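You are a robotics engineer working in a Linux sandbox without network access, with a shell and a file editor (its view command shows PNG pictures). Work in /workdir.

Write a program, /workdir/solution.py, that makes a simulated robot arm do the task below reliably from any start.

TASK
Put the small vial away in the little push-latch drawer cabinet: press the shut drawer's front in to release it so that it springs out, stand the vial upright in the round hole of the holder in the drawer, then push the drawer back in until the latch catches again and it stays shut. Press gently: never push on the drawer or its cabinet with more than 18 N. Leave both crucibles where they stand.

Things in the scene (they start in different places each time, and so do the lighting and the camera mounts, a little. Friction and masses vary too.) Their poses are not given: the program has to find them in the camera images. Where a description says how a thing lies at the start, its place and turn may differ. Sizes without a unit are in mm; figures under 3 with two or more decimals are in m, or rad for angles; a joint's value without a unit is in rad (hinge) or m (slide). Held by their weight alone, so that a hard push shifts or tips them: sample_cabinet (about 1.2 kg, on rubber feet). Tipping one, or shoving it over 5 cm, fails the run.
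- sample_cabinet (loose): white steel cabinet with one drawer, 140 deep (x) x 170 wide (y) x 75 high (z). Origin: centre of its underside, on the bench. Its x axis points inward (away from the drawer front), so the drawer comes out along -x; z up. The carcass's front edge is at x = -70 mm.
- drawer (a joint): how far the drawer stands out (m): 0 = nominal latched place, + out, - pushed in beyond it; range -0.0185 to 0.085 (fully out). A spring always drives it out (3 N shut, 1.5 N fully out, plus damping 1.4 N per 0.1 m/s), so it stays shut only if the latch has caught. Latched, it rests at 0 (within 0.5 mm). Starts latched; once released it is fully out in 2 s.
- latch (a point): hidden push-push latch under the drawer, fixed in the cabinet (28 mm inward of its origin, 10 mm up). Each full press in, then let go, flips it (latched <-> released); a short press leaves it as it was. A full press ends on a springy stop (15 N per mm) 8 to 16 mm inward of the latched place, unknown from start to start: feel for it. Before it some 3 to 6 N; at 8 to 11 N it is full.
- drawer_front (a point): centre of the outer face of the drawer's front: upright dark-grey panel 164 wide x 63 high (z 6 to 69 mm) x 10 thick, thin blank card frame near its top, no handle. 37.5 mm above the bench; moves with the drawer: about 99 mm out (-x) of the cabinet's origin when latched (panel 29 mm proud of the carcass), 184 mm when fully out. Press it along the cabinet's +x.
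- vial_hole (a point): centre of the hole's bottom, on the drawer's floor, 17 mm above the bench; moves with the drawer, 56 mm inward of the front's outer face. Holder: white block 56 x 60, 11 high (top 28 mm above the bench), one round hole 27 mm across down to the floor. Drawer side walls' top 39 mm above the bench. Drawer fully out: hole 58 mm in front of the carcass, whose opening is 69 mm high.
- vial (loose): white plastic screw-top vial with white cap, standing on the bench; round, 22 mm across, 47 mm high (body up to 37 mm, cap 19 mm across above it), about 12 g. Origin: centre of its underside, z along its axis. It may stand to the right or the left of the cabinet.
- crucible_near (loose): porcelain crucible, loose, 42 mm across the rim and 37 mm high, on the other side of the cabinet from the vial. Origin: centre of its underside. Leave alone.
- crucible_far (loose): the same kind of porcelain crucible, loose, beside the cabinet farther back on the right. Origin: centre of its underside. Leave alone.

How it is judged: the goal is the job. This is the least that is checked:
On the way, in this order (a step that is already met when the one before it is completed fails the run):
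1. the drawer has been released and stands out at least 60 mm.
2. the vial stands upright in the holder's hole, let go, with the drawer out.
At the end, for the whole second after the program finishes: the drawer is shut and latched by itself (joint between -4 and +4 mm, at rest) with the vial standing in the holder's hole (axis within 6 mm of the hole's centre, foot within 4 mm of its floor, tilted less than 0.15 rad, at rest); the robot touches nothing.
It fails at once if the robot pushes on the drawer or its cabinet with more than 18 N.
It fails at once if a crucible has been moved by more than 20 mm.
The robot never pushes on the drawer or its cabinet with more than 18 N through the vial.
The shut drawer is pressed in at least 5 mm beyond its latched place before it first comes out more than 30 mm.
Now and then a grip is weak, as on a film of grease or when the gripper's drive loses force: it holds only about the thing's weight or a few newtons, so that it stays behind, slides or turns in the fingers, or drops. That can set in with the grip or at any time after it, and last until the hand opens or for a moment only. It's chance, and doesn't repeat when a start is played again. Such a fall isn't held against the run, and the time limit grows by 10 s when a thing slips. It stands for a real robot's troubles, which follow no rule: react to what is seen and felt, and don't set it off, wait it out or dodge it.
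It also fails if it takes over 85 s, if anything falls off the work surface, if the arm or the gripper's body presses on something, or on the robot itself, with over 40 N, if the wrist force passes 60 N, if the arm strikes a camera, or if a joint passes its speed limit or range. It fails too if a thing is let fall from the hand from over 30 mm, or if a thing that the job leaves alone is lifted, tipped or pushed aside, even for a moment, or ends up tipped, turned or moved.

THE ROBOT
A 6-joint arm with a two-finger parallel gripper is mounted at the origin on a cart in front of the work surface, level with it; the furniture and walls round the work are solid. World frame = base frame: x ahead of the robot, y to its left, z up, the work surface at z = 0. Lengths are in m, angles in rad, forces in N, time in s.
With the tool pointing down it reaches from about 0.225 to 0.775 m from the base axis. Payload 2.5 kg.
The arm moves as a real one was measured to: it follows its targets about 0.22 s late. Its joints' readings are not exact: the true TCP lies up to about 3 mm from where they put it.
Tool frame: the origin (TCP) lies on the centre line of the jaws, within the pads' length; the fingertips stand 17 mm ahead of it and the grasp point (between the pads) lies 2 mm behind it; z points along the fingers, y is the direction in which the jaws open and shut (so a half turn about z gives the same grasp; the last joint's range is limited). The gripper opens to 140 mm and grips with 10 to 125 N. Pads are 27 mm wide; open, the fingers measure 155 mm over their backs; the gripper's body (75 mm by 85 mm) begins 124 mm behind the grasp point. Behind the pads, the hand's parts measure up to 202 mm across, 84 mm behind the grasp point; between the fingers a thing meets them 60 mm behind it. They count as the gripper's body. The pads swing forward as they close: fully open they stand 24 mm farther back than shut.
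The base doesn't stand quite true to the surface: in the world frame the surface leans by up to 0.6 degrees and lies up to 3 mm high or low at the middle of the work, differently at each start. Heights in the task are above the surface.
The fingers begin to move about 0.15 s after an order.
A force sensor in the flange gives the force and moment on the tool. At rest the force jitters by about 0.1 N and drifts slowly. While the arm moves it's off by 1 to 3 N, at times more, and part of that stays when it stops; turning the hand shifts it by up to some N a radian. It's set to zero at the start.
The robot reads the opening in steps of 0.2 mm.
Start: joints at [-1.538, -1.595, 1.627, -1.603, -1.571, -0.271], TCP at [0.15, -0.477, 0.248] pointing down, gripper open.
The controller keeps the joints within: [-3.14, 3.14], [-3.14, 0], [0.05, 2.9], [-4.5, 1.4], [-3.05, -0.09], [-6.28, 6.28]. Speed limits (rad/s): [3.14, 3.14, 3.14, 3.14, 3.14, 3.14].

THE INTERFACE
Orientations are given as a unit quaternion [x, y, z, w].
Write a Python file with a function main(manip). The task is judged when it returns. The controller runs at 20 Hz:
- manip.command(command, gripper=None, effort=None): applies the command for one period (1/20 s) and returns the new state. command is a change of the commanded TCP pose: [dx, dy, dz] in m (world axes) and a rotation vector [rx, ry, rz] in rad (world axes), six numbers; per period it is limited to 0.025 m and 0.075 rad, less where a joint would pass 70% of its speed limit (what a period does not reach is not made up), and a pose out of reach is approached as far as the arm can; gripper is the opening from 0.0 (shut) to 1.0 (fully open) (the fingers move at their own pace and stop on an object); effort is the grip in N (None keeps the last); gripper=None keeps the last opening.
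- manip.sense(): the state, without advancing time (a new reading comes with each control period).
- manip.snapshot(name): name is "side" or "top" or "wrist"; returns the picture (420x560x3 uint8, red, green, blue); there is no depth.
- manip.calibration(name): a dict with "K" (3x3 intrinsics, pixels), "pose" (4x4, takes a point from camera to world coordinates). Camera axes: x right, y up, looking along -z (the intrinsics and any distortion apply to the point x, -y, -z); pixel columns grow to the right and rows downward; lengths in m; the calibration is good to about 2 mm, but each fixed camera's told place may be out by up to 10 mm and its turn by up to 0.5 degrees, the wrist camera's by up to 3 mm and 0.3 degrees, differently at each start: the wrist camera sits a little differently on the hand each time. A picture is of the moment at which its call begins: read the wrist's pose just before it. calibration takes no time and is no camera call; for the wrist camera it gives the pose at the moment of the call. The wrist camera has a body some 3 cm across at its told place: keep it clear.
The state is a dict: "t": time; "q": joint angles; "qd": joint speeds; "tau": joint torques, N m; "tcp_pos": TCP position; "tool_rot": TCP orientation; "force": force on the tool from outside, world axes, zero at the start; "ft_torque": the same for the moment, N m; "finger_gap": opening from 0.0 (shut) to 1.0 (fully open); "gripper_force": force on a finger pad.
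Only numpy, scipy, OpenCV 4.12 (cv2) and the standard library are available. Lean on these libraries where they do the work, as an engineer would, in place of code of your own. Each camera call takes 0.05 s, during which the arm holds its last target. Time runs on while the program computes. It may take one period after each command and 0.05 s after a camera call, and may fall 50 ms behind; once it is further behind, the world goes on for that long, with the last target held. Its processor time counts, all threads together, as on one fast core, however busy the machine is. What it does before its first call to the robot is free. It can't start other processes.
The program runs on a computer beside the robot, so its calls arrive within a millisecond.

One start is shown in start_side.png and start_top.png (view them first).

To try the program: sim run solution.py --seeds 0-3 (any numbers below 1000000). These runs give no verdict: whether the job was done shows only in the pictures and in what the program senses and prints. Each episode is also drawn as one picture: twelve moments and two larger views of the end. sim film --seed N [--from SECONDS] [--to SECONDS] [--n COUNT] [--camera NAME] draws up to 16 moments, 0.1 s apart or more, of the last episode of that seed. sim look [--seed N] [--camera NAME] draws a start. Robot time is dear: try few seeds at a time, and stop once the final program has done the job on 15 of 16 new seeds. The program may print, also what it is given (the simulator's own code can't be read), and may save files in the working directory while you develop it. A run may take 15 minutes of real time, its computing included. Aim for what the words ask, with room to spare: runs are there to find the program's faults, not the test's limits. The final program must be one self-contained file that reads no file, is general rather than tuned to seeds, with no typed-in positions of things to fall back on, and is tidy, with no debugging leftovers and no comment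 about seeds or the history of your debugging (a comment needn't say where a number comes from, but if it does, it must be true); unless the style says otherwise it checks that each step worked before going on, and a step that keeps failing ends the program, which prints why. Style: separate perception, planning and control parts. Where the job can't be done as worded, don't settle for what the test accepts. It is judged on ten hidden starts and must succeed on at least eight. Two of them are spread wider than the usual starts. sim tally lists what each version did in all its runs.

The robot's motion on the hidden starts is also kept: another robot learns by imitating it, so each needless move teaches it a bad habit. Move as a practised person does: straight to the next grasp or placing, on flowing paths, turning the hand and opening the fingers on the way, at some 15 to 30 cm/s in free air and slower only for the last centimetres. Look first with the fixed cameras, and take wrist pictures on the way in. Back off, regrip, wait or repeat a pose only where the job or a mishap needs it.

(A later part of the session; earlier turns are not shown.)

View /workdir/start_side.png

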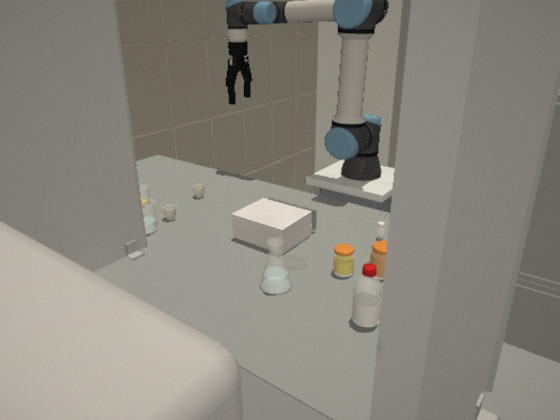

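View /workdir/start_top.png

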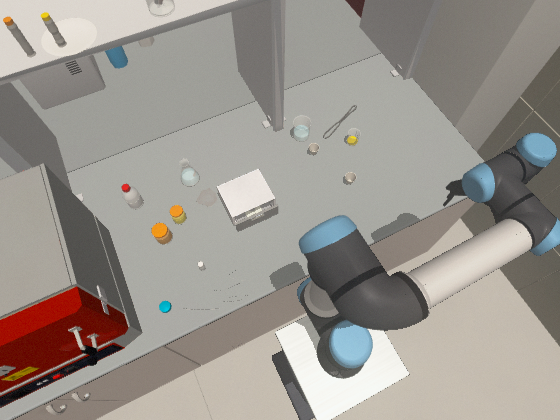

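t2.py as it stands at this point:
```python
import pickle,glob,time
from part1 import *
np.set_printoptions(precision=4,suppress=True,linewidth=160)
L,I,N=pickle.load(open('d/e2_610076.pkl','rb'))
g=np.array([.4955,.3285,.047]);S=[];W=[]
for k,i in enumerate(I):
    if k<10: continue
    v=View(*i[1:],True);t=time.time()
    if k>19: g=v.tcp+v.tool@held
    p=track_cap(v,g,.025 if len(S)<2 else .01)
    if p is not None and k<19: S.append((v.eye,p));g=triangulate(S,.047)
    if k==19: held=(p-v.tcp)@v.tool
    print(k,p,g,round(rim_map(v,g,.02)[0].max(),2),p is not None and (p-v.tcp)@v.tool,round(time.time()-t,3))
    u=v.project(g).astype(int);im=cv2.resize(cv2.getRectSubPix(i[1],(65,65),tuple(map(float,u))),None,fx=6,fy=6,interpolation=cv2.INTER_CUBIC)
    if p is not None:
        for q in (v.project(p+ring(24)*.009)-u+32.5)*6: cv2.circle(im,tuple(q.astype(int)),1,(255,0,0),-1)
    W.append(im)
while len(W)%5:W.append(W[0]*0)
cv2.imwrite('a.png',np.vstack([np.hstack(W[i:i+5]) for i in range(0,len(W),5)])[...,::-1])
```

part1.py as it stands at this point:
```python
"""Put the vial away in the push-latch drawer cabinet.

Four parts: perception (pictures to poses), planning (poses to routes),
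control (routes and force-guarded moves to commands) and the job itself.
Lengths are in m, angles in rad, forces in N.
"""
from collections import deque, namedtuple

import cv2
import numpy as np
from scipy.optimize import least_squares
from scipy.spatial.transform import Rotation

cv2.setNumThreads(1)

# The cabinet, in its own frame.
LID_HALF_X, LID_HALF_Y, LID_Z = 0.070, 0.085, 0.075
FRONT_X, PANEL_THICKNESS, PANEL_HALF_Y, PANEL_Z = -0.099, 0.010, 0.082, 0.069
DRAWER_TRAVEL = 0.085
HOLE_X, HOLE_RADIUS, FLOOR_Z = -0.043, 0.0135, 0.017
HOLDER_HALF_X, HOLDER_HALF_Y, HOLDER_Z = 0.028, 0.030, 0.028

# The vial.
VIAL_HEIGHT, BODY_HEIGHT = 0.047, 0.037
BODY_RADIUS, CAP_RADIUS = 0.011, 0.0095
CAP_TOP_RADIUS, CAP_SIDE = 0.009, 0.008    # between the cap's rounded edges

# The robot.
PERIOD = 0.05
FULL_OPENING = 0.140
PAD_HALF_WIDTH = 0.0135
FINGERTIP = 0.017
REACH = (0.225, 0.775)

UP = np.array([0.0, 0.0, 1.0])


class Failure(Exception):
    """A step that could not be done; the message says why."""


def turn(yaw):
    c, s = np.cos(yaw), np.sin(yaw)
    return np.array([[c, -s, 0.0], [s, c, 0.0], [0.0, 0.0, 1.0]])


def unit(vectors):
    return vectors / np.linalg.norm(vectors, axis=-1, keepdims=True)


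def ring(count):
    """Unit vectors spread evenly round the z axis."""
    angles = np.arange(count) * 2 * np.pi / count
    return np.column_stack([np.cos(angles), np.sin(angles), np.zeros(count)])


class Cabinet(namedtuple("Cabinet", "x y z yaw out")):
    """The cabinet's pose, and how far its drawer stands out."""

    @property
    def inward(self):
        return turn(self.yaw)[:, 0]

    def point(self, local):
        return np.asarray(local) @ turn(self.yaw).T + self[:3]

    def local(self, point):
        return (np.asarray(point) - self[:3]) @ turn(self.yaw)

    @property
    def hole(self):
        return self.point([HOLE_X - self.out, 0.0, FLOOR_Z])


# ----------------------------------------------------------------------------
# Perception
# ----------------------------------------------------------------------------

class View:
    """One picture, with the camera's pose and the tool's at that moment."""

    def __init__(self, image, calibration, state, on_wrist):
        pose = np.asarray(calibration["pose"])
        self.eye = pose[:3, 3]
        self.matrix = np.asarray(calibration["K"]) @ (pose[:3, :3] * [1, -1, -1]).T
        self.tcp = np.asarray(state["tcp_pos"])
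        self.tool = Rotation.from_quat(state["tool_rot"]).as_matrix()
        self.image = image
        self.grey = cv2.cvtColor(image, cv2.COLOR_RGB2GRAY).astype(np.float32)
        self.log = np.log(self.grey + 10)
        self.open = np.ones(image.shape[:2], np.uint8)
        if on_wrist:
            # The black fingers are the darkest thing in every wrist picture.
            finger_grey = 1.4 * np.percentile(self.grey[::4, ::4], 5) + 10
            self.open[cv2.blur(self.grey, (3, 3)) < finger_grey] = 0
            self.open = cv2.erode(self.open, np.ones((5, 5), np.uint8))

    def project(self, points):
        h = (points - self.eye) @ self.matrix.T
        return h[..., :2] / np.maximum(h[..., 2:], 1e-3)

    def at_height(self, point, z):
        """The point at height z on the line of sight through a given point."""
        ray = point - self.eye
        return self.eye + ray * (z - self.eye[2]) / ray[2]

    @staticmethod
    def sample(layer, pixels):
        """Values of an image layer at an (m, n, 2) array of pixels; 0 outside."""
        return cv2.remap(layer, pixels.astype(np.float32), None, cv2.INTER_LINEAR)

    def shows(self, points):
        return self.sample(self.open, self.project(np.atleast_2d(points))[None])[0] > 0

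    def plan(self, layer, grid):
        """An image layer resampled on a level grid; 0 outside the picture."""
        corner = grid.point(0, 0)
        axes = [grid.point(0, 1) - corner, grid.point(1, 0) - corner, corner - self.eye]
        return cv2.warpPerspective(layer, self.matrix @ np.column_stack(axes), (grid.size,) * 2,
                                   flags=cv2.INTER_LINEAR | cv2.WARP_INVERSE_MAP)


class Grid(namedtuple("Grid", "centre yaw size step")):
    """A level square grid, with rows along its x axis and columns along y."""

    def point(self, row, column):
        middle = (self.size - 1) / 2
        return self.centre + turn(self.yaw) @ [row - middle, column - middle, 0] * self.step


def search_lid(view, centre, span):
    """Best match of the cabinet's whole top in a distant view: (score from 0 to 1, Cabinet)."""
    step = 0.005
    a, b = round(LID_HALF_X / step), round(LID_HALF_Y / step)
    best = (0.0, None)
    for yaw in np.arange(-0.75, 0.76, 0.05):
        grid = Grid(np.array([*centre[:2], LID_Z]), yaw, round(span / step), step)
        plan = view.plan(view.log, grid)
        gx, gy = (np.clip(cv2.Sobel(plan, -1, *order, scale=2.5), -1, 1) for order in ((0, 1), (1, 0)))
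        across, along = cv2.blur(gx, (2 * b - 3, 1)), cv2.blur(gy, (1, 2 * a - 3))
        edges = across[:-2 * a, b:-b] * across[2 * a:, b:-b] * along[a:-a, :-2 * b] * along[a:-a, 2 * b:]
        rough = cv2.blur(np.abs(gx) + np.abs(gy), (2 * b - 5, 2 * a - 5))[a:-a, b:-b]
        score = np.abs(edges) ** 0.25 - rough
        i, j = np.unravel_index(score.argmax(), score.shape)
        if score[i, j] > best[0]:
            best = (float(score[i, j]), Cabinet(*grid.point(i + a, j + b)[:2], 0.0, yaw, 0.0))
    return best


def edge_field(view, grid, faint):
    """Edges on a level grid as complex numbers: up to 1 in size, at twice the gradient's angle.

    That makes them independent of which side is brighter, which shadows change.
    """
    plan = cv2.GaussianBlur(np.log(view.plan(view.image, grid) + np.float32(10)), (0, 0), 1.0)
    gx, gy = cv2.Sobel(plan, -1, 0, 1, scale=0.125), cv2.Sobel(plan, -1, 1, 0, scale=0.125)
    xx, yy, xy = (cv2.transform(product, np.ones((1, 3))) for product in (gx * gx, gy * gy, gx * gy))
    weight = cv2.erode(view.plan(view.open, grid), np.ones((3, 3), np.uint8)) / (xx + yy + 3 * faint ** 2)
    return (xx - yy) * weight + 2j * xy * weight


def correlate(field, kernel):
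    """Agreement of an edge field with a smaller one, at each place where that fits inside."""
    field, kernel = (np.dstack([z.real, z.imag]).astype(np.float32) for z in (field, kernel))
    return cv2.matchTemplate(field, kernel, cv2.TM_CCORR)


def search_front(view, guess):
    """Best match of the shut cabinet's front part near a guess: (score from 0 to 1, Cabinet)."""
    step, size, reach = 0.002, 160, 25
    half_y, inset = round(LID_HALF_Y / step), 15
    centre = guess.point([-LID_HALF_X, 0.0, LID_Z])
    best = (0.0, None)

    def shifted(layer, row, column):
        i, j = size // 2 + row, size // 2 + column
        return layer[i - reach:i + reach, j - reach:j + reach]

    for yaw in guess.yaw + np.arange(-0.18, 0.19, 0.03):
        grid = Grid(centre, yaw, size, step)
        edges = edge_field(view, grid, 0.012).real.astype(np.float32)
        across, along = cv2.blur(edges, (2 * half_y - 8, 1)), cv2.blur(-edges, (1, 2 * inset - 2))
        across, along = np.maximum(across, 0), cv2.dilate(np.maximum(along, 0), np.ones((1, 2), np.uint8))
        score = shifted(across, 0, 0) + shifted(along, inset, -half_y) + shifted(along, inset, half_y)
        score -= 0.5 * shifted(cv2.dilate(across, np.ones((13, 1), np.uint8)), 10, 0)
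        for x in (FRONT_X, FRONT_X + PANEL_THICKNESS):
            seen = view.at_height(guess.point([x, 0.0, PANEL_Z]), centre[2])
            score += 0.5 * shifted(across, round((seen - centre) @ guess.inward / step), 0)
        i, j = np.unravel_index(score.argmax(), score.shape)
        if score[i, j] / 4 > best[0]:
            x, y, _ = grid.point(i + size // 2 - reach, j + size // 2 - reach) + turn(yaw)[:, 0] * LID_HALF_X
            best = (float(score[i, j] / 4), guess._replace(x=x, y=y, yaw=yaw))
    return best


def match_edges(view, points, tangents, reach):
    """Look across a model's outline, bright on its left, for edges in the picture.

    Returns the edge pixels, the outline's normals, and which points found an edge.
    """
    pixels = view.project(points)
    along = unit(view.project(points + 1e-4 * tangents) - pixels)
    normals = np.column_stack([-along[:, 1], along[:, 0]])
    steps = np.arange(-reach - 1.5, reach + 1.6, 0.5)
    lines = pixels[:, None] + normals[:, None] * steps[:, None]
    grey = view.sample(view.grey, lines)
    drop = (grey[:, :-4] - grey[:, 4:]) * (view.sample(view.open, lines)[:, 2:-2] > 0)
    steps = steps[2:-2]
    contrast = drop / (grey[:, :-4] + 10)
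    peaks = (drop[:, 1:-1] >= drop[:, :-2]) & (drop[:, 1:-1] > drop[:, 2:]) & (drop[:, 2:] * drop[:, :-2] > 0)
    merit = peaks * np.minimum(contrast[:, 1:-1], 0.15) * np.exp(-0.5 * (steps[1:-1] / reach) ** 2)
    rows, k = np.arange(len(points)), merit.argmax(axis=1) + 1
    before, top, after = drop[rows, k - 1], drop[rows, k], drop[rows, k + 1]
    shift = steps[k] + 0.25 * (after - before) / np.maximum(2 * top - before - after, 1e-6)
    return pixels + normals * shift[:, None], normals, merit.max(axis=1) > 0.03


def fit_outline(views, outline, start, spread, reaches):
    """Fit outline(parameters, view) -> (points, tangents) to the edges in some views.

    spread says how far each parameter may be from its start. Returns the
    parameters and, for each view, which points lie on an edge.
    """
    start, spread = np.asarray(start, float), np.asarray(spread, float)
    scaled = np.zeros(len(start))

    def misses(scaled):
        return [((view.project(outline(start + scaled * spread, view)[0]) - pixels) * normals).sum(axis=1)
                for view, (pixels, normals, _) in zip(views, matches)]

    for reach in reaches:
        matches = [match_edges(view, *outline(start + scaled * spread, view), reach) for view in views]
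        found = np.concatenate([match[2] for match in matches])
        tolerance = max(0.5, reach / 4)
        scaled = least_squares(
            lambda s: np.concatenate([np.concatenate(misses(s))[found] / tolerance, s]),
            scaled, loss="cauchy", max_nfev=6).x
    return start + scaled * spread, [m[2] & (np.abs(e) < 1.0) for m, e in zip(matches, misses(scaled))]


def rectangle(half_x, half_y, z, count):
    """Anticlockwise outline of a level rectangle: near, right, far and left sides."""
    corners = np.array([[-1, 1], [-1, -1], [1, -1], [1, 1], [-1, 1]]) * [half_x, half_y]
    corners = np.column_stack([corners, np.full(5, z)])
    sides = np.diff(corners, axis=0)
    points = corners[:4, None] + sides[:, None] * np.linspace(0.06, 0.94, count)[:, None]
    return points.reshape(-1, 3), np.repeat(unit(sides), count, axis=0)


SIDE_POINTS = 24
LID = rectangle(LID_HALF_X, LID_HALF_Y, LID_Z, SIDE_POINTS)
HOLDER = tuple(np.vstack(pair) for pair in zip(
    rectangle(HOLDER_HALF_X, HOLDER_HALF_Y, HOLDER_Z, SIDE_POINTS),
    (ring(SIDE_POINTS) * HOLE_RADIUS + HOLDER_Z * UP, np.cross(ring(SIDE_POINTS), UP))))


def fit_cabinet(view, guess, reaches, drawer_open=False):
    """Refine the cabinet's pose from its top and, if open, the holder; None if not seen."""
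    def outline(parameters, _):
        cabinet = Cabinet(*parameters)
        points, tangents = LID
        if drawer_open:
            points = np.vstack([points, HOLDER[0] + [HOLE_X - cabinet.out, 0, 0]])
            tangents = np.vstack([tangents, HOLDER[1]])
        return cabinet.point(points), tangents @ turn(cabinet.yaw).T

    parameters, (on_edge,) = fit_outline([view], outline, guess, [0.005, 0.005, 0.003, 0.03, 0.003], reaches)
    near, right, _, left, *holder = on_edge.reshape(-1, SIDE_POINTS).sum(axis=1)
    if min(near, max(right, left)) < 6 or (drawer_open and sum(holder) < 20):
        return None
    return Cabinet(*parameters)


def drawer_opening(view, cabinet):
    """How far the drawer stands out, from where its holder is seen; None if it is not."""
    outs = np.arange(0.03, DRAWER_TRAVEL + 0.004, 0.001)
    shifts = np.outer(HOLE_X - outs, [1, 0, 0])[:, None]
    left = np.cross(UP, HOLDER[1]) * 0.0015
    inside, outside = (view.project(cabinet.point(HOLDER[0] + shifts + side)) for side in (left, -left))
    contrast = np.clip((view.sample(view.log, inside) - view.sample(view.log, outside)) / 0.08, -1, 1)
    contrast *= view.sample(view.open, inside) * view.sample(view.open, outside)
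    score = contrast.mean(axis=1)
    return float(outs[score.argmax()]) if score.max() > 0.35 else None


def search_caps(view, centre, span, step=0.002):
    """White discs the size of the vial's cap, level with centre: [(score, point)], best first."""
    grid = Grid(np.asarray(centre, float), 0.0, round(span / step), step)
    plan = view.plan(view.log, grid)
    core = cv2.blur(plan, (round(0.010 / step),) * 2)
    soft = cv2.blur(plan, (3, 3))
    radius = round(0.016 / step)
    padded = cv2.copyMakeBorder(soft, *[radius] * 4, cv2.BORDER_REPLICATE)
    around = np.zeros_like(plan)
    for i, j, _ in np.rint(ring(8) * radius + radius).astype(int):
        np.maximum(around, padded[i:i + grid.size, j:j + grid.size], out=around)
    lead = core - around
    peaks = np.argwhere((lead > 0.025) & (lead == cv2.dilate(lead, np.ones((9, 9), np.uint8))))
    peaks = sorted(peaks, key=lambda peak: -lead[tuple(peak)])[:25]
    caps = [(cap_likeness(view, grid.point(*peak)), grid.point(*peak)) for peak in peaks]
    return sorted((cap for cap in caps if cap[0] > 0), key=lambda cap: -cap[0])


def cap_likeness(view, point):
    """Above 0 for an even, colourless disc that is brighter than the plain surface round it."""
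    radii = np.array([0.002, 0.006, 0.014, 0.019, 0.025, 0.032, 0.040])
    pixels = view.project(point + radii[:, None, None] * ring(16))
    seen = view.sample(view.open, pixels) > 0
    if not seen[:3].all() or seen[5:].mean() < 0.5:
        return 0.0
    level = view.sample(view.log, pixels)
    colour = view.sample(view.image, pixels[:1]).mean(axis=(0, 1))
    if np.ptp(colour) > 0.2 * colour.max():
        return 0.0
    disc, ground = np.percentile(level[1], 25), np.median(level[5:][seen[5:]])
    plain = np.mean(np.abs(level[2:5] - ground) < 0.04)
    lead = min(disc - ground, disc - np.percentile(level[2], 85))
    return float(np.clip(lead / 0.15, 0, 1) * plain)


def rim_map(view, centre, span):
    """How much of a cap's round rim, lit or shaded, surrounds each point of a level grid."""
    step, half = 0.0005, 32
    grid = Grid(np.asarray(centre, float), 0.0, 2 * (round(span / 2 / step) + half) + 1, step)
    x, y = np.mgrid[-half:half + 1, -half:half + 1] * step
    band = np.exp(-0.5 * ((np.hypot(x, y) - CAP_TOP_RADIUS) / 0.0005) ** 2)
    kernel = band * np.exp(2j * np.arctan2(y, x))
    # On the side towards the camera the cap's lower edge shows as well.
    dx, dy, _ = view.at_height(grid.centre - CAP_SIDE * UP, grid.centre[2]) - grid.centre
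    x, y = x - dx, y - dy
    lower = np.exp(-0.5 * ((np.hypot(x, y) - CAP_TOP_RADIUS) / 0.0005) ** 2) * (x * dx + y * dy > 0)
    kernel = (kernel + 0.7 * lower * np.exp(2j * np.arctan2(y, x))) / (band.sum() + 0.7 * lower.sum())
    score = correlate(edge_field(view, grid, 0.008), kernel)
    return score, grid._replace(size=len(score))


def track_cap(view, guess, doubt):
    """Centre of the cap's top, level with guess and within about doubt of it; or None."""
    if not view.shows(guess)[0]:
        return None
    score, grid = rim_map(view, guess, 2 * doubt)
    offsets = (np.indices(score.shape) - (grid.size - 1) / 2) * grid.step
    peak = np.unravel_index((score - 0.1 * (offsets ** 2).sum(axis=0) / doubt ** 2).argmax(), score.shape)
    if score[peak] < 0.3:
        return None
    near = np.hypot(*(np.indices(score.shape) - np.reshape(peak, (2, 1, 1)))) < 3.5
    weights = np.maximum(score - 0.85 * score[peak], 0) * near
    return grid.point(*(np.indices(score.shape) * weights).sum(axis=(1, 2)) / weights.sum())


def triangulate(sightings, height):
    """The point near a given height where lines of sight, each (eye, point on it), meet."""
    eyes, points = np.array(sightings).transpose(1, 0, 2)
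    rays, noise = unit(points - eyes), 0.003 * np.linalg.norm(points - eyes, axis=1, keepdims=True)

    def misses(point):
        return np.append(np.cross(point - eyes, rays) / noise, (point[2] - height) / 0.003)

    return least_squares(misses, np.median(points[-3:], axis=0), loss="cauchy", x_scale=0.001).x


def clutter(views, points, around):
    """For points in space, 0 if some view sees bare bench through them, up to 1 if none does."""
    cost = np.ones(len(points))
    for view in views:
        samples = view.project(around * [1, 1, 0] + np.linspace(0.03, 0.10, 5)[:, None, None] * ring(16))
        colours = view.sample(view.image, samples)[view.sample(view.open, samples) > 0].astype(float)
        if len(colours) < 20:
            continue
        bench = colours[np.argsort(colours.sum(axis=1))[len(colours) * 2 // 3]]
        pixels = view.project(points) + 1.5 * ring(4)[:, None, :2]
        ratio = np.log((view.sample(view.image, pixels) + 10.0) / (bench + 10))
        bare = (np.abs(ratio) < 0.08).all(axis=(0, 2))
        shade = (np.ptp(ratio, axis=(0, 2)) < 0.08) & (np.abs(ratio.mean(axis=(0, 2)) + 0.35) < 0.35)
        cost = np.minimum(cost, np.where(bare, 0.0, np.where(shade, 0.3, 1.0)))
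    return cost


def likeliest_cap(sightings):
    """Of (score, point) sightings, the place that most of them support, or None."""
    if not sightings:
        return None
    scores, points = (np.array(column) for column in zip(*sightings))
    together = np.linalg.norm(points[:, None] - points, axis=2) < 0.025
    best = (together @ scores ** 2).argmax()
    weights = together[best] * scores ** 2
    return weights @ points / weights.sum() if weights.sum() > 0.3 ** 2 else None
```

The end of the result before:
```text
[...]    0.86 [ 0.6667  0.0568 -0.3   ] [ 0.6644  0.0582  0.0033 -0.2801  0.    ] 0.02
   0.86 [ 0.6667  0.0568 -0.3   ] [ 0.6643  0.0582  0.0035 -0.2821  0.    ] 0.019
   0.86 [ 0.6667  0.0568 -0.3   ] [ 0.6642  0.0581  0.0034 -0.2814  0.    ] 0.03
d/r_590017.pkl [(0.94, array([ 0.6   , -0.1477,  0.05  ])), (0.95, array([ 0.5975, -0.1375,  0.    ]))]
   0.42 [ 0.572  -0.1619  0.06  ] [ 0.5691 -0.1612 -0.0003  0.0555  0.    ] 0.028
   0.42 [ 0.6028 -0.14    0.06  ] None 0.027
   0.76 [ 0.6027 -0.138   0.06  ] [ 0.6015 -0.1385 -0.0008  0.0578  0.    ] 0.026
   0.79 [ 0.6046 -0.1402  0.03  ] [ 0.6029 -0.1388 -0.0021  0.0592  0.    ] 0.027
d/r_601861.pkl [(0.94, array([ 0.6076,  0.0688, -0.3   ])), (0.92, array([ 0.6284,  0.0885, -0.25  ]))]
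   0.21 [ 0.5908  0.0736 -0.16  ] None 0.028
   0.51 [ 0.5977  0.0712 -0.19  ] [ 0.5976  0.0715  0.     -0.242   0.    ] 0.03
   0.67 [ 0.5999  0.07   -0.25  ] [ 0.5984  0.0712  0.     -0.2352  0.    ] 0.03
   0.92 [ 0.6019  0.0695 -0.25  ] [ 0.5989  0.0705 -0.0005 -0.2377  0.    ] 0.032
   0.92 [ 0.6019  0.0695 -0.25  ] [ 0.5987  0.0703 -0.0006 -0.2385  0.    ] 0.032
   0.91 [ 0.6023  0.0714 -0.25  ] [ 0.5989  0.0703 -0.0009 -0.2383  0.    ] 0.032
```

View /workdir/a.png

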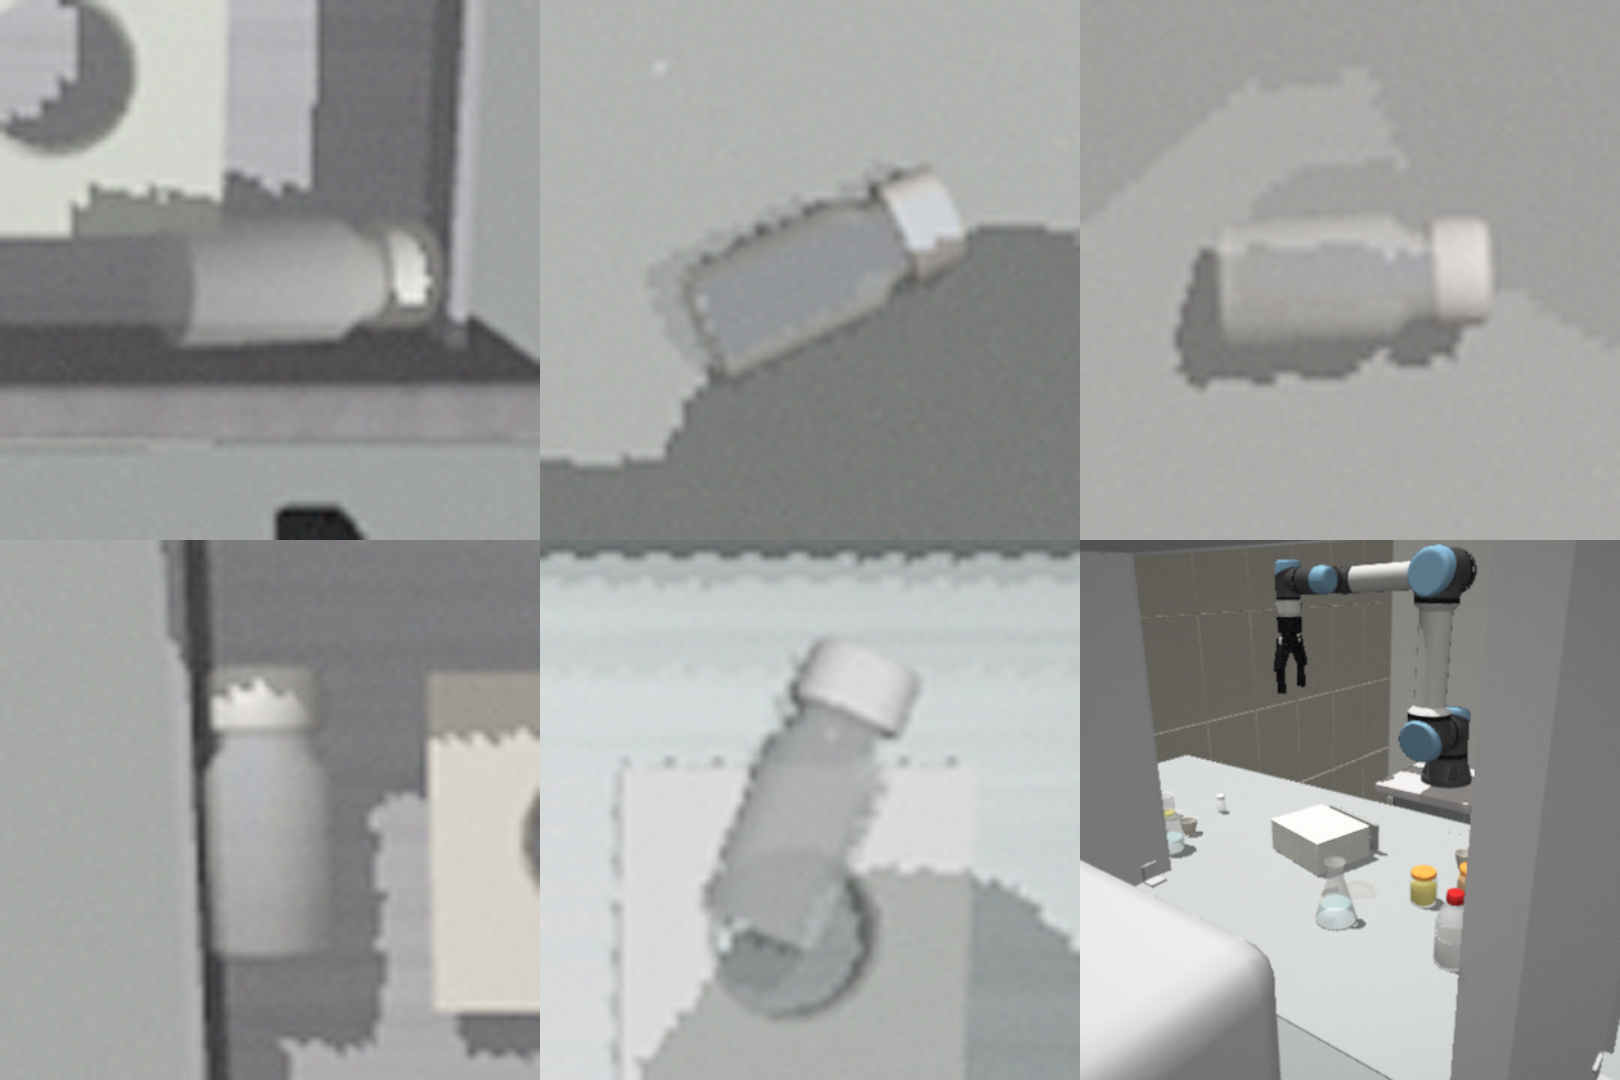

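```bash
cd /workdir; python3 - <<'E'
s=open('part1.py').read()
s=s.replace("def triangulate(",'''def lying_kernel(heading, step):
    """The edge field of a lying vial whose cap points along heading."""
    profile = np.array([(0, 0), (0, 10), (1, 11), (28, 11), (33, 8), (37.5, 8), (37.5, 9.3), (47, 9.3), (47, 0)])
    lines = [(*a, *b, weight) for a, b, weight in zip(profile, profile[1:], (1.5, 1, 0.7, 1.5, 1.5, 1, 1.5, 1.5))]
    lines.append((37.5, 0, 37.5, 8, 1.5))
    # Long straight edges, such as the drawer's, run on where the vial's outline ends.
    lines += [(-12, 11, -3, 11, -0.7), (50, 10, 59, 10, -0.7), (0, 14, 0, 22, -0.7), (47, 13, 47, 21, -0.7)]
    half = round(0.040 / step)
    kernel, total = np.zeros((2 * half + 1,) * 2, complex), 0.0
    for u0, v0, u1, v1, weight in lines:
        for side in (-1, 1):
            start, run = complex(u0 - 23.5, side * v0), complex(u1 - u0, side * (v1 - v0))
            count = max(2, round(2 * abs(run)))
            cells = (start + run * (np.arange(count) + 0.5) / count) * np.exp(1j * heading) * 0.001 / step
            np.add.at(kernel, (np.rint(cells.real).astype(int) + half, np.rint(cells.imag).astype(int) + half),
                      -weight * np.exp(2j * (np.angle(run) + heading)))
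            total += max(weight, 0) * count
    return kernel / total


def search_lying(view, centre, span, headings, step=0.001):
    """Best match of a lying vial, its axis level with centre: (score, its middle, heading of its cap)."""
    size = round(span / step)
    grid = Grid(np.asarray(centre, float), 0.0, size + 2 * round(0.040 / step), step)
    field = edge_field(view, grid, 0.010)
    best = (0.0, None, None)
    for heading in headings:
        score = correlate(field, lying_kernel(heading, step))
        peak = np.unravel_index(score.argmax(), score.shape)
        if score[peak] > best[0]:
            best = (float(score[peak]), grid._replace(size=size).point(*peak), heading)
    return best


def triangulate(''')
open('part1.py','w').write(s)
E
cat > t4.py <<'E'
import pickle,glob,time,sys
from part1 import *
np.set_printoptions(precision=4,suppress=True,linewidth=160)
H=np.arange(0,2*np.pi,np.pi/24);W=[]
for f in sorted(glob.glob('d/drop*')):
    L,I,N=pickle.load(open(f,'rb'))
    if not N:continue
    cab=Cabinet(*N[0]);v=View(*I[-3][1:],True);im=v.image.copy()
    for name,c,sp in (('bench',[*v.eye[:2],.011],.4),('drawer',cab.hole+.015*UP,.14)):
        t=time.time();sc,p,h=search_lying(v,c,sp,H);print(f,name,round(sc,2),p,h,round(time.time()-t,2),[round(search_lying(v,p,.02,[h+np.pi])[0],2)])
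        if p is not None:cv2.arrowedLine(im,*[tuple(v.project(p+turn(h)[:,0]*k).astype(int)) for k in(-.0235,.0235)],(255,0,0) if name=='bench' else (0,0,255))
    W.append(im)
    for k in (6,10,14,-12):
        v=View(*I[k][1:],True);print('      neg',round(search_lying(v,[*v.eye[:2],.011],.4,H)[0],2),round(search_lying(v,cab.hole+.015*UP,.14,H)[0],2))
W.append(W[0]*0)
cv2.imwrite('a.png',np.vstack([np.hstack(W[i:i+3]) for i in (0,3)])[...,::-1])
E
python3 t4.py
python3 - <<'E'
import pickle
from part1 import *
np.set_printoptions(precision=3,suppress=True,linewidth=160)
L,I,N=pickle.load(open('d/drop_598827.pkl','rb'))
for i in I[:11]:
    v=View(*i[1:],i[0]=='wrist')
    r=search_caps(v,[*v.eye[:2],.047],.7) if i[0]=='wrist' else search_caps(v,[.5,0,.047],1.3,.003)
    print(i[0],[(round(a,2),b[:2],round(float(rim_map(v,b,.006)[0].max()),2)) for a,b in r[:4]])
E
```

View /workdir/a.png

```text
d/drop_573708.pkl bench 0.52 [0.587  0.0113 0.011 ] 5.759586531581287 1.48 [0.41]
d/drop_573708.pkl drawer 0.61 [0.5866 0.0136 0.0279] 5.759586531581287 0.2 [0.42]
      neg 0.37 0.22
      neg 0.45 0.43
      neg 0.42 0.41
      neg 0.52 0.53
d/drop_581922.pkl bench 0.65 [ 0.4796 -0.2658  0.011 ] 5.105088062083413 1.6 [0.46]
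d/drop_581922.pkl drawer 0.44 [ 0.4709 -0.0833  0.0324] 3.534291735288517 0.22 [0.38]
      neg 0.35 0.37
      neg 0.56 0.5
      neg 0.45 0.44
      neg 0.37 0.0
d/drop_587753.pkl bench 0.55 [ 0.4997 -0.042   0.011 ] 0.2617993877991494 1.4 [0.46]
d/drop_587753.pkl drawer 0.59 [ 0.4996 -0.0444  0.0332] 0.2617993877991494 0.18 [0.5]
      neg 0.5 0.46
      neg 0.51 0.44
      neg 0.47 0.51
      neg 0.48 0.49
d/drop_595640.pkl bench 0.57 [0.4759 0.1008 0.011 ] 5.3668874498825625 1.32 [0.4]
d/drop_595640.pkl drawer 0.4 [ 0.5474 -0.0747  0.0297] 4.71238898038469 0.17 [0.36]
      neg 0.43 0.37
      neg 0.42 0.38
      neg 0.47 0.44
      neg 0.36 0.0
d/drop_610076.pkl bench 0.65 [0.4278 0.0416 0.011 ] 4.843288674284264 1.28 [0.53]
d/drop_610076.pkl drawer 0.59 [0.4326 0.0464 0.033 ] 4.843288674284264 0.17 [0.48]
      neg 0.34 0.25
      neg 0.42 0.39
      neg 0.51 0.49
      neg 0.48 0.51
top [(0.13, array([0.839, 0.423]), 0.29), (0.01, array([ 0.035, -0.27 ]), 0.16), (0.01, array([0.905, 0.606]), 0.32), (0.0, array([ 0.119, -0.162]), 0.17)]
side [(0.69, array([0.248, 0.183]), 0.69), (0.28, array([ 0.566, -0.36 ]), 0.39), (0.24, array([0.32 , 0.009]), 0.5), (0.15, array([0.848, 0.231]), 0.13)]
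wrist []
wrist []
wrist []
wrist []
wrist []
wrist []
wrist []
wrist []
wrist []
```

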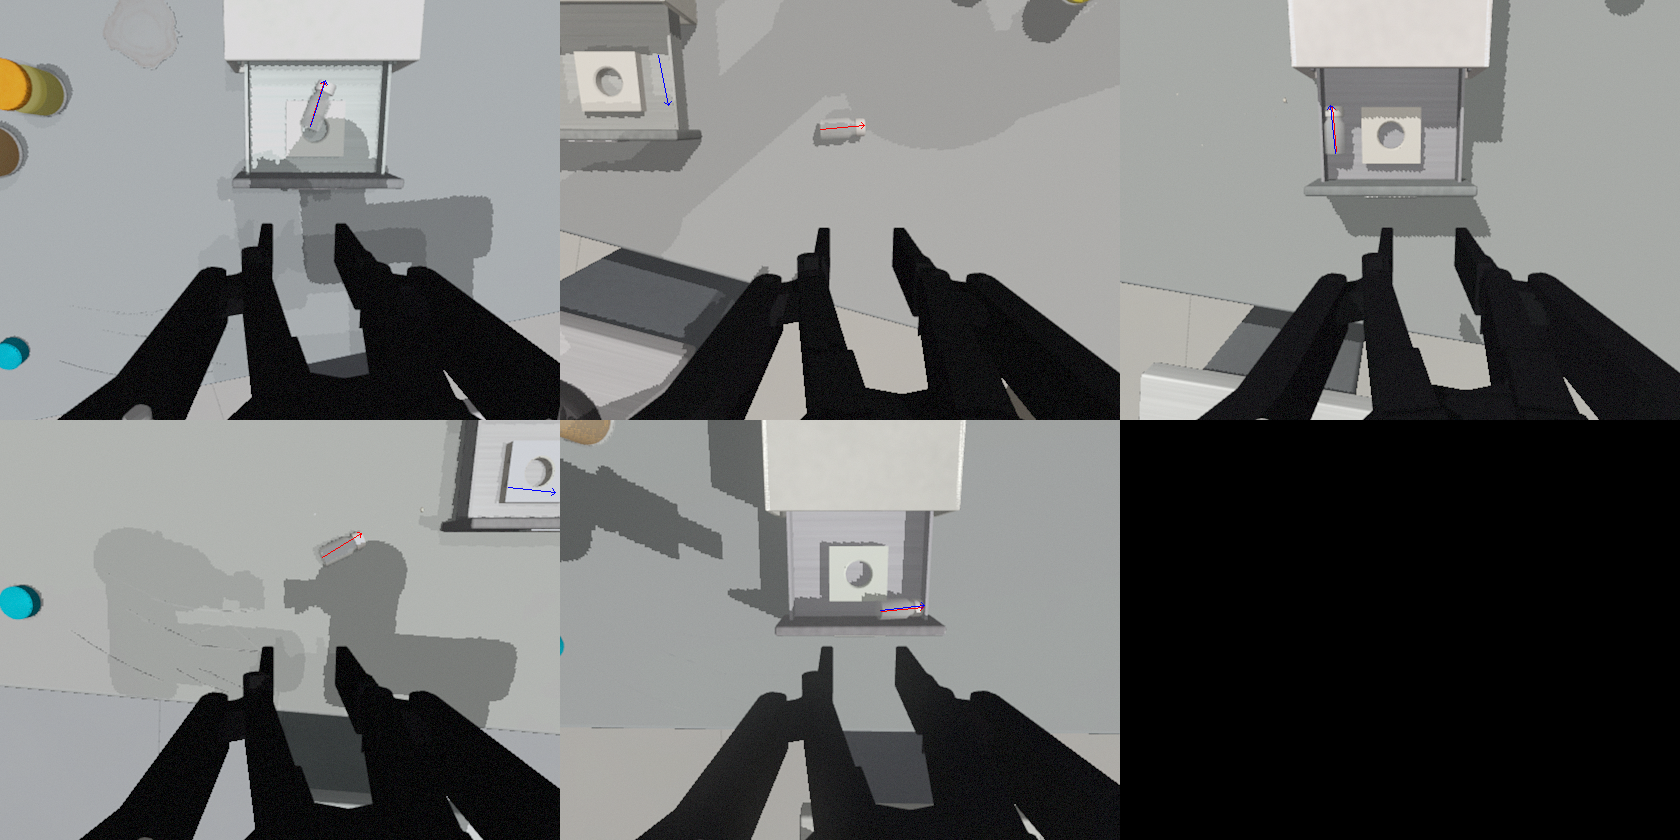

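```bash
cd /workdir; python3 - <<'E'
s=open('part1.py').read()
a=s.index("def lying_kernel");b=s.index("def triangulate(")
s=s[:a]+'''def lying_outline():
    """The parts of a lying vial's outline, each (places, edge directions) as complex numbers.

    The real axis runs from the vial's middle towards its cap.
    """
    def stroke(*corners):
        corners = np.array(corners) * 0.001 - VIAL_HEIGHT / 2
        runs = [(a, b, np.arange(0.0005, abs(b - a), 0.001)) for a, b in zip(corners, corners[1:])]
        return (np.concatenate([a + (b - a) / abs(b - a) * along for a, b, along in runs]),
                np.concatenate([np.full(len(along), (b - a) / abs(b - a)) for a, b, along in runs]))

    halves = [stroke(1 + 11j, 28 + 11j), stroke(28 + 11j, 33 + 8j, 37 + 8j), stroke(38 + 9.3j, 46.5 + 9.3j)]
    ends = [stroke(x - half * 1j, x + half * 1j) for x, half in ((0, 9.5), (37.5, 8), (47, 8))]
    return halves + [(places.conj(), runs.conj()) for places, runs in halves] + ends


LYING_PARTS = lying_outline()


def lying_kernel(heading, step):
    """The edge field of a lying vial, all parts of its outline weighing the same."""
    half = round(0.028 / step)
    kernel = np.zeros((2 * half + 1,) * 2, np.complex64)
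    for places, runs in LYING_PARTS:
        cells = places * np.exp(1j * heading) / step + half * (1 + 1j)
        np.add.at(kernel, (np.rint(cells.real).astype(int), np.rint(cells.imag).astype(int)),
                  -(runs * np.exp(1j * heading)) ** 2 / len(places) / len(LYING_PARTS))
    return kernel


def search_lying(view, centre, span, headings, step=0.001):
    """For each heading, the best match of a lying vial level with centre: [(score, Lying)], best first."""
    size = round(span / step)
    grid = Grid(np.asarray(centre, float), 0.0, size + 2 * round(0.028 / step), step)
    field = edge_field(view, grid, 0.012 * step / 0.001)
    matches = []
    for heading in headings:
        score = correlate(field, lying_kernel(heading, step))
        peak = np.unravel_index(score.argmax(), score.shape)
        matches.append((float(score[peak]), Lying(grid._replace(size=size).point(*peak), heading)))
    return sorted(matches, key=lambda match: -match[0])


def fit_lying(view, guess, doubt):
    """The lying vial near a guess, and a score that is high only if all its parts show."""
    step = 0.0007
    _, vial = search_lying(view, guess.middle, 2 * doubt, guess.heading + np.linspace(-0.15, 0.15, 7), step)[0]
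    grid = Grid(vial.middle, vial.heading, 91, step)
    field, level = edge_field(view, grid, 0.008), view.plan(view.log, grid)
    shares = []
    for places, runs in LYING_PARTS:
        cells = (places + np.array([[-0.0007j], [0], [0.0007j]]) * runs) / step + 45 * (1 + 1j)
        edges = field[np.rint(cells.real).astype(int), np.rint(cells.imag).astype(int)]
        shares.append((edges * -(runs ** 2).conj()).real.mean(axis=1).max())
    cap_lead = np.median(level[67:77, 36:55]) - np.median(level[16:52, 36:55])
    return float(np.exp(np.log(np.clip(shares, 0.1, 1)).mean()) + np.clip(cap_lead, -0.15, 0.1)), vial


'''+s[b:]
a=s.index("    field, kernel = (np.dstack");b=s.index("def search_front(")
s=s[:a]+'''    flipped = kernel[::-1, ::-1].conj()
    return fftconvolve(field.astype(np.complex64), flipped.astype(np.complex64), mode="valid").real


'''+s[b:]
s=s.replace("from scipy.spatial","from scipy.signal import fftconvolve\nfrom scipy.spatial")
s=s.replace('''        return self.point([HOLE_X - self.out, 0.0, FLOOR_Z])
''','''        return self.point([HOLE_X - self.out, 0.0, FLOOR_Z])

    def covers(self, point, margin=0.0):
        """Whether a point is over the cabinet or its drawer."""
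        x, y, _ = self.local(point).T
        return ((FRONT_X - self.out - margin < x) & (x < LID_HALF_X + margin)
                & (np.abs(y) < np.where(x > -LID_HALF_X - margin, LID_HALF_Y, WALL_OUTER_Y) + margin))

    def support(self, point):
        """Height of what a loose thing at this place rests on."""
        x, y, _ = self.local(point)
        if not self.covers(point):
            return self.z
        if x > -LID_HALF_X:
            return self.z + LID_Z
        from_hole = np.abs([x - HOLE_X + self.out, y])
        on_holder = np.hypot(*from_hole) > 0.005 and (from_hole < [HOLDER_HALF_X, HOLDER_HALF_Y]).all()
        return self.z + (HOLDER_Z if on_holder else FLOOR_Z)


class Lying(namedtuple("Lying", "middle heading")):
    """The vial on its side; heading is the way its cap points."""

    @property
    def axis(self):
        return turn(self.heading)[:, 0]
''')
s=s.replace("\n# The vial.\n","WALL_INNER_Y, WALL_OUTER_Y, WALL_Z = 0.066, 0.070, 0.039\n\n# The vial.\n")
s=s.replace("def triangulate(sightings, height):","def triangulate(sightings, height, spread=0.003):").replace("(point[2] - height) / 0.003","(point[2] - height) / spread")
s=s.replace("def track_cap(view, guess, doubt):","def track_cap(view, guess, doubt, least=0.3):").replace("if score[peak] < 0.3:","if score[peak] < least:")
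s=s.replace("np.arange(-0.18, 0.19, 0.03)","np.arange(-0.16, 0.17, 0.04)")
s=s.replace("def triangulate(",'''def find_lying(view, centre, span, cabinet):
    """The vial lying on the bench or in the drawer, near centre; or None."""
    level = np.array([*centre[:2], cabinet.z + FLOOR_Z])
    fits = []
    for _, vial in search_lying(view, level, span, np.arange(0, 2 * np.pi, np.pi / 18))[:10]:
        middle = view.at_height(vial.middle, cabinet.support(vial.middle) + BODY_RADIUS)
        fits.append(fit_lying(view, vial._replace(middle=middle), 0.005))
    score, vial = max(fits, key=lambda fit: fit[0])
    return vial if score > LYING_SCORE else None


def triangulate(''').replace("LYING_PARTS = lying_outline()\n","LYING_PARTS = lying_outline()\nLYING_SCORE = 0.6\n")
open('part1.py','w').write(s)
E
cat > t4.py <<'E'
import pickle,glob,time,sys
from part1 import *
import part1
np.set_printoptions(precision=3,suppress=True,linewidth=160)
fl=part1.fit_lying;S=[]
def spy(*a):
    r=fl(*a);S.append(r);return r
part1.fit_lying=spy;W=[]
for f in sorted(glob.glob('d/drop*')):
    L,I,N=pickle.load(open(f,'rb'))
    if not N:continue
    cab=Cabinet(*N[0]);print(f)
    for k in (-3,-6,6,10,14,17,20,-16):
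        v=View(*I[k][1:],True);S.clear();t=time.time();r=find_lying(v,v.eye,.3,cab)
        print('  ',k,[(round(a,2),round(float(b.heading),2)) for a,b in sorted(S,key=lambda x:-x[0])[:10:2]],r and r.middle,round(time.time()-t,2), 'ring %.2f'%rim_map(v,[*v.eye[:2],.047],.25)[0].max())
    v=View(*I[-3][1:],True)
    if len(W)<3 and abs(cab.local(v.eye)[1])<.08:
        im=v.plan(v.image,Grid(cab.point([-.128,0,.039]),cab.yaw,401,.0005))
        for y in (-70,-60,60,70):cv2.line(im,(200+2*y,0),(200+2*y,150),(255,0,0))
        W.append(im)
cv2.imwrite('a.png',np.hstack(W)[...,::-1])
E
python3 t4.py; python3 t2.py
```

```text
d/drop_573708.pkl
   -3 [(0.79, 5.71), (0.44, 1.32), (0.39, 1.45), (0.28, 4.36), (0.2, 2.57)] [0.586 0.015 0.035] 0.38 ring 0.49
   -6 [(0.8, 5.71), (0.46, 2.52), (0.43, 1.32), (0.4, 1.52), (0.21, 3.19)] [0.585 0.015 0.035] 0.39 ring 0.47
   6 [(0.44, 3.17), (0.38, 0.72), (0.36, 0.75), (0.29, 5.24), (0.27, 1.52)] None 0.36 ring 0.82
   10 [(0.55, 4.56), (0.5, 1.32), (0.45, 1.65), (0.34, 4.41), (0.25, 1.42)] None 0.38 ring 0.49
   14 [(0.47, 4.66), (0.41, 6.11), (0.39, 1.45), (0.3, 3.14), (0.29, 4.51)] None 0.39 ring 0.43
   17 [(0.4, 1.52), (0.38, 3.09), (0.33, 3.32), (0.31, 4.64), (0.19, 6.11)] None 0.35 ring 0.45
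   20 [(0.37, 4.66), (0.28, 0.47), (0.25, 3.14), (0.19, 4.16), (0.16, 1.57)] None 0.24 ring 0.52
   -16 [(0.38, 5.14), (0.38, 2.14), (0.37, 2.02), (0.35, 0.0), (0.15, 4.49)] None 0.29 ring 0.51
d/drop_581922.pkl
   -3 [(0.9, 5.09), (0.81, 5.04), (0.55, 1.92), (0.45, 1.99), (0.25, 3.37)] [ 0.479 -0.266  0.011] 0.24 ring 0.43
   -6 [(0.88, 5.09), (0.8, 5.04), (0.54, 1.9), (0.45, 1.99), (0.26, 3.37)] [ 0.48  -0.266  0.011] 0.21 ring 0.44
   6 [(0.45, 2.87), (0.39, 2.77), (0.25, 4.36), (0.23, 1.57), (0.21, 5.88)] None 0.2 ring 0.35
   10 [(0.63, 4.99), (0.59, 3.42), (0.56, 3.49), (0.5, 0.25), (0.24, 5.19)] [ 0.511 -0.019  0.028] 0.2 ring 0.51
   14 [(0.55, 0.27), (0.42, 3.47), (0.4, 4.99), (0.39, 1.87), (0.36, 3.24)] None 0.21 ring 0.56
   17 [(0.42, 0.27), (0.38, 1.65), (0.3, 3.49), (0.27, 4.91), (0.26, 1.87)] None 0.2 ring 0.65
   20 [(0.39, 5.19), (0.34, 2.82), (0.3, 1.62), (0.27, 1.8), (0.25, 5.06)] None 0.21 ring 0.95
   -16 [(0.31, 3.54), (0.29, 1.82), (0.23, 0.4), (0.2, 5.64), (0.15, 0.6)] None 0.21 ring 0.52
d/drop_587753.pkl
   -3 [(0.91, 0.17), (0.89, 0.15), (0.59, 3.24), (0.52, 3.39), (0.36, 1.6)] [ 0.5   -0.043  0.029] 0.25 ring 0.56
   -6 [(0.92, 0.17), (0.9, 0.15), (0.52, 3.39), (0.51, 4.84), (0.39, 1.65)] [ 0.5   -0.043  0.029] 0.21 ring 0.56
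   6 [(0.5, 3.89), (0.49, 0.72), (0.44, 0.05), (0.3, 3.91), (0.28, 3.82)] None 0.21 ring 0.95
   10 [(0.55, 1.75), (0.55, 1.77), (0.51, 4.86), (0.32, 5.09), (0.26, 0.17)] None 0.22 ring 0.46
   14 [(0.49, 3.44), (0.46, 0.3), (0.44, 0.15), (0.37, 1.65), (0.3, 1.82)] None 0.21 ring 0.43
   17 [(0.49, 1.65), (0.44, 0.25), (0.38, 0.15), (0.35, 3.32), (0.32, 4.81)] None 0.22 ring 0.55
   20 [(0.5, 1.7), (0.39, 0.4), (0.38, 3.29), (0.36, 3.37), (0.35, 4.79)] None 0.21 ring 0.53
   -16 [(0.49, 1.65), (0.43, 0.22), (0.38, 0.15), (0.35, 3.29), (0.34, 4.86)] None 0.2 ring 0.52
d/drop_595640.pkl
   -3 [(0.78, 5.29), (0.69, 5.21), (0.51, 2.17), (0.4, 2.02), (0.27, 3.19)] [0.475 0.099 0.009] 0.19 ring 0.42
   -6 [(0.77, 5.31), (0.68, 5.21), (0.53, 2.19), (0.51, 2.22), (0.27, 3.14)] [0.475 0.1   0.009] 0.19 ring 0.42
   6 [(0.3, 4.24), (0.21, 3.89), (0.19, 4.06), (0.18, 0.92), (0.15, 1.12)] None 0.2 ring 0.88
   10 [(0.62, 1.67), (0.51, 1.6), (0.36, 2.04), (0.26, 0.17), (0.26, 3.24)] [ 0.616 -0.118  0.026] 0.22 ring 0.43
   14 [(0.42, 1.67), (0.36, 3.27), (0.28, 0.17), (0.25, 5.88), (0.14, 0.05)] None 0.22 ring 0.45
   17 [(0.43, 1.62), (0.4, -0.05), (0.38, 1.5), (0.34, 4.89), (0.29, 4.71)] None 0.22 ring 0.42
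   20 [(0.61, 4.76), (0.43, 2.22), (0.39, 1.57), (0.3, 2.97), (0.24, 0.12)] [ 0.509 -0.042  0.026] 0.2 ring 0.77
   -16 [(0.45, 3.34), (0.3, 4.81), (0.29, 1.62), (0.23, 0.3), (0.17, 3.09)] None 0.2 ring 0.75
d/drop_610076.pkl
   -3 [(0.71, 4.79), (0.57, 4.91), (0.52, 1.67), (0.47, 3.07), (0.45, 0.05)] [0.432 0.046 0.029] 0.22 ring 0.52
   -6 [(0.63, 4.84), (0.59, 4.91), (0.5, 1.65), (0.47, 0.05), (0.42, 0.12)] [0.432 0.046 0.029] 0.28 ring 0.53
   6 [(0.37, 1.52), (0.37, 3.19), (0.36, 6.21), (0.3, 4.34), (0.24, 4.71)] None 0.27 ring 0.47
   10 [(0.53, 1.57), (0.46, 1.65), (0.46, 4.79), (0.43, 4.69), (0.38, 1.45)] None 0.21 ring 0.46
   14 [(0.62, 0.0), (0.54, 3.12), (0.47, 0.02), (0.38, 3.27), (0.26, 1.75)] [0.512 0.039 0.029] 0.21 ring 0.52
   17 [(0.6, 3.17), (0.58, 0.0), (0.48, 1.17), (0.37, 1.65), (0.29, 4.76)] [0.511 0.04  0.029] 0.22 ring 0.41
   20 [(0.39, 4.41), (0.34, 4.89), (0.32, 1.05), (0.3, 3.22), (0.27, 0.1)] None 0.22 ring 0.79
   -16 [(0.45, 0.27), (0.34, 4.14), (0.29, 3.67), (0.27, -0.05), (0.26, 1.52)] None 0.23 ring 0.46
10 None [0.4955 0.3285 0.047 ] 0.21 False 0.004
11 [0.4987 0.3433 0.047 ] [0.4987 0.3433 0.047 ] 0.87 [ 0.0154 -0.2371  0.1189] 0.009
12 [0.4988 0.343  0.047 ] [0.4988 0.343  0.0471] 0.8 [ 0.0266 -0.1658  0.1103] 0.011
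13 [0.4993 0.3424 0.0471] [0.499  0.3426 0.0474] 0.72 [ 0.0241 -0.095   0.1014] 0.009
14 [0.4994 0.3421 0.0474] [0.4992 0.3424 0.0477] 0.79 [ 0.0111 -0.0364  0.0879] 0.009
15 [0.5    0.3419 0.0477] [0.4994 0.3422 0.0478] 0.52 [ 0.005  -0.0153  0.0584] 0.01
16 [0.5004 0.3423 0.0478] [0.4995 0.3423 0.0474] 0.69 [ 0.002  -0.0054  0.0291] 0.01
17 [0.5004 0.3422 0.0474] [0.4997 0.3423 0.0472] 0.68 [ 0.0007 -0.0008  0.009 ] 0.009
18 [0.5003 0.3423 0.0472] [0.4998 0.3423 0.0469] 0.71 [ 0.0006 -0.0003 -0.0133] 0.009
19 [0.5004 0.3419 0.0469] [0.4998 0.3423 0.0469] 0.45 [ 0.0005  0.0001 -0.0138] 0.006
20 [0.5014 0.342  0.0465] [0.5014 0.3423 0.0465] 0.42 [ 0.0005  0.0005 -0.0138] 0.006
21 [0.5028 0.3322 0.1224] [0.5025 0.3324 0.1224] 0.54 [ 0.0008  0.0003 -0.0138] 0.005
22 [0.516  0.2648 0.1364] [0.5155 0.265  0.1364] 0.64 [ 0.001   0.0004 -0.0138] 0.005
23 [0.5321 0.1795 0.1402] [0.5315 0.1802 0.1402] 0.57 [ 0.001   0.0008 -0.0138] 0.006
24 [0.548  0.0879 0.1437] [0.5478 0.0883 0.1437] 0.82 [ 0.0007  0.0005 -0.0138] 0.006
```

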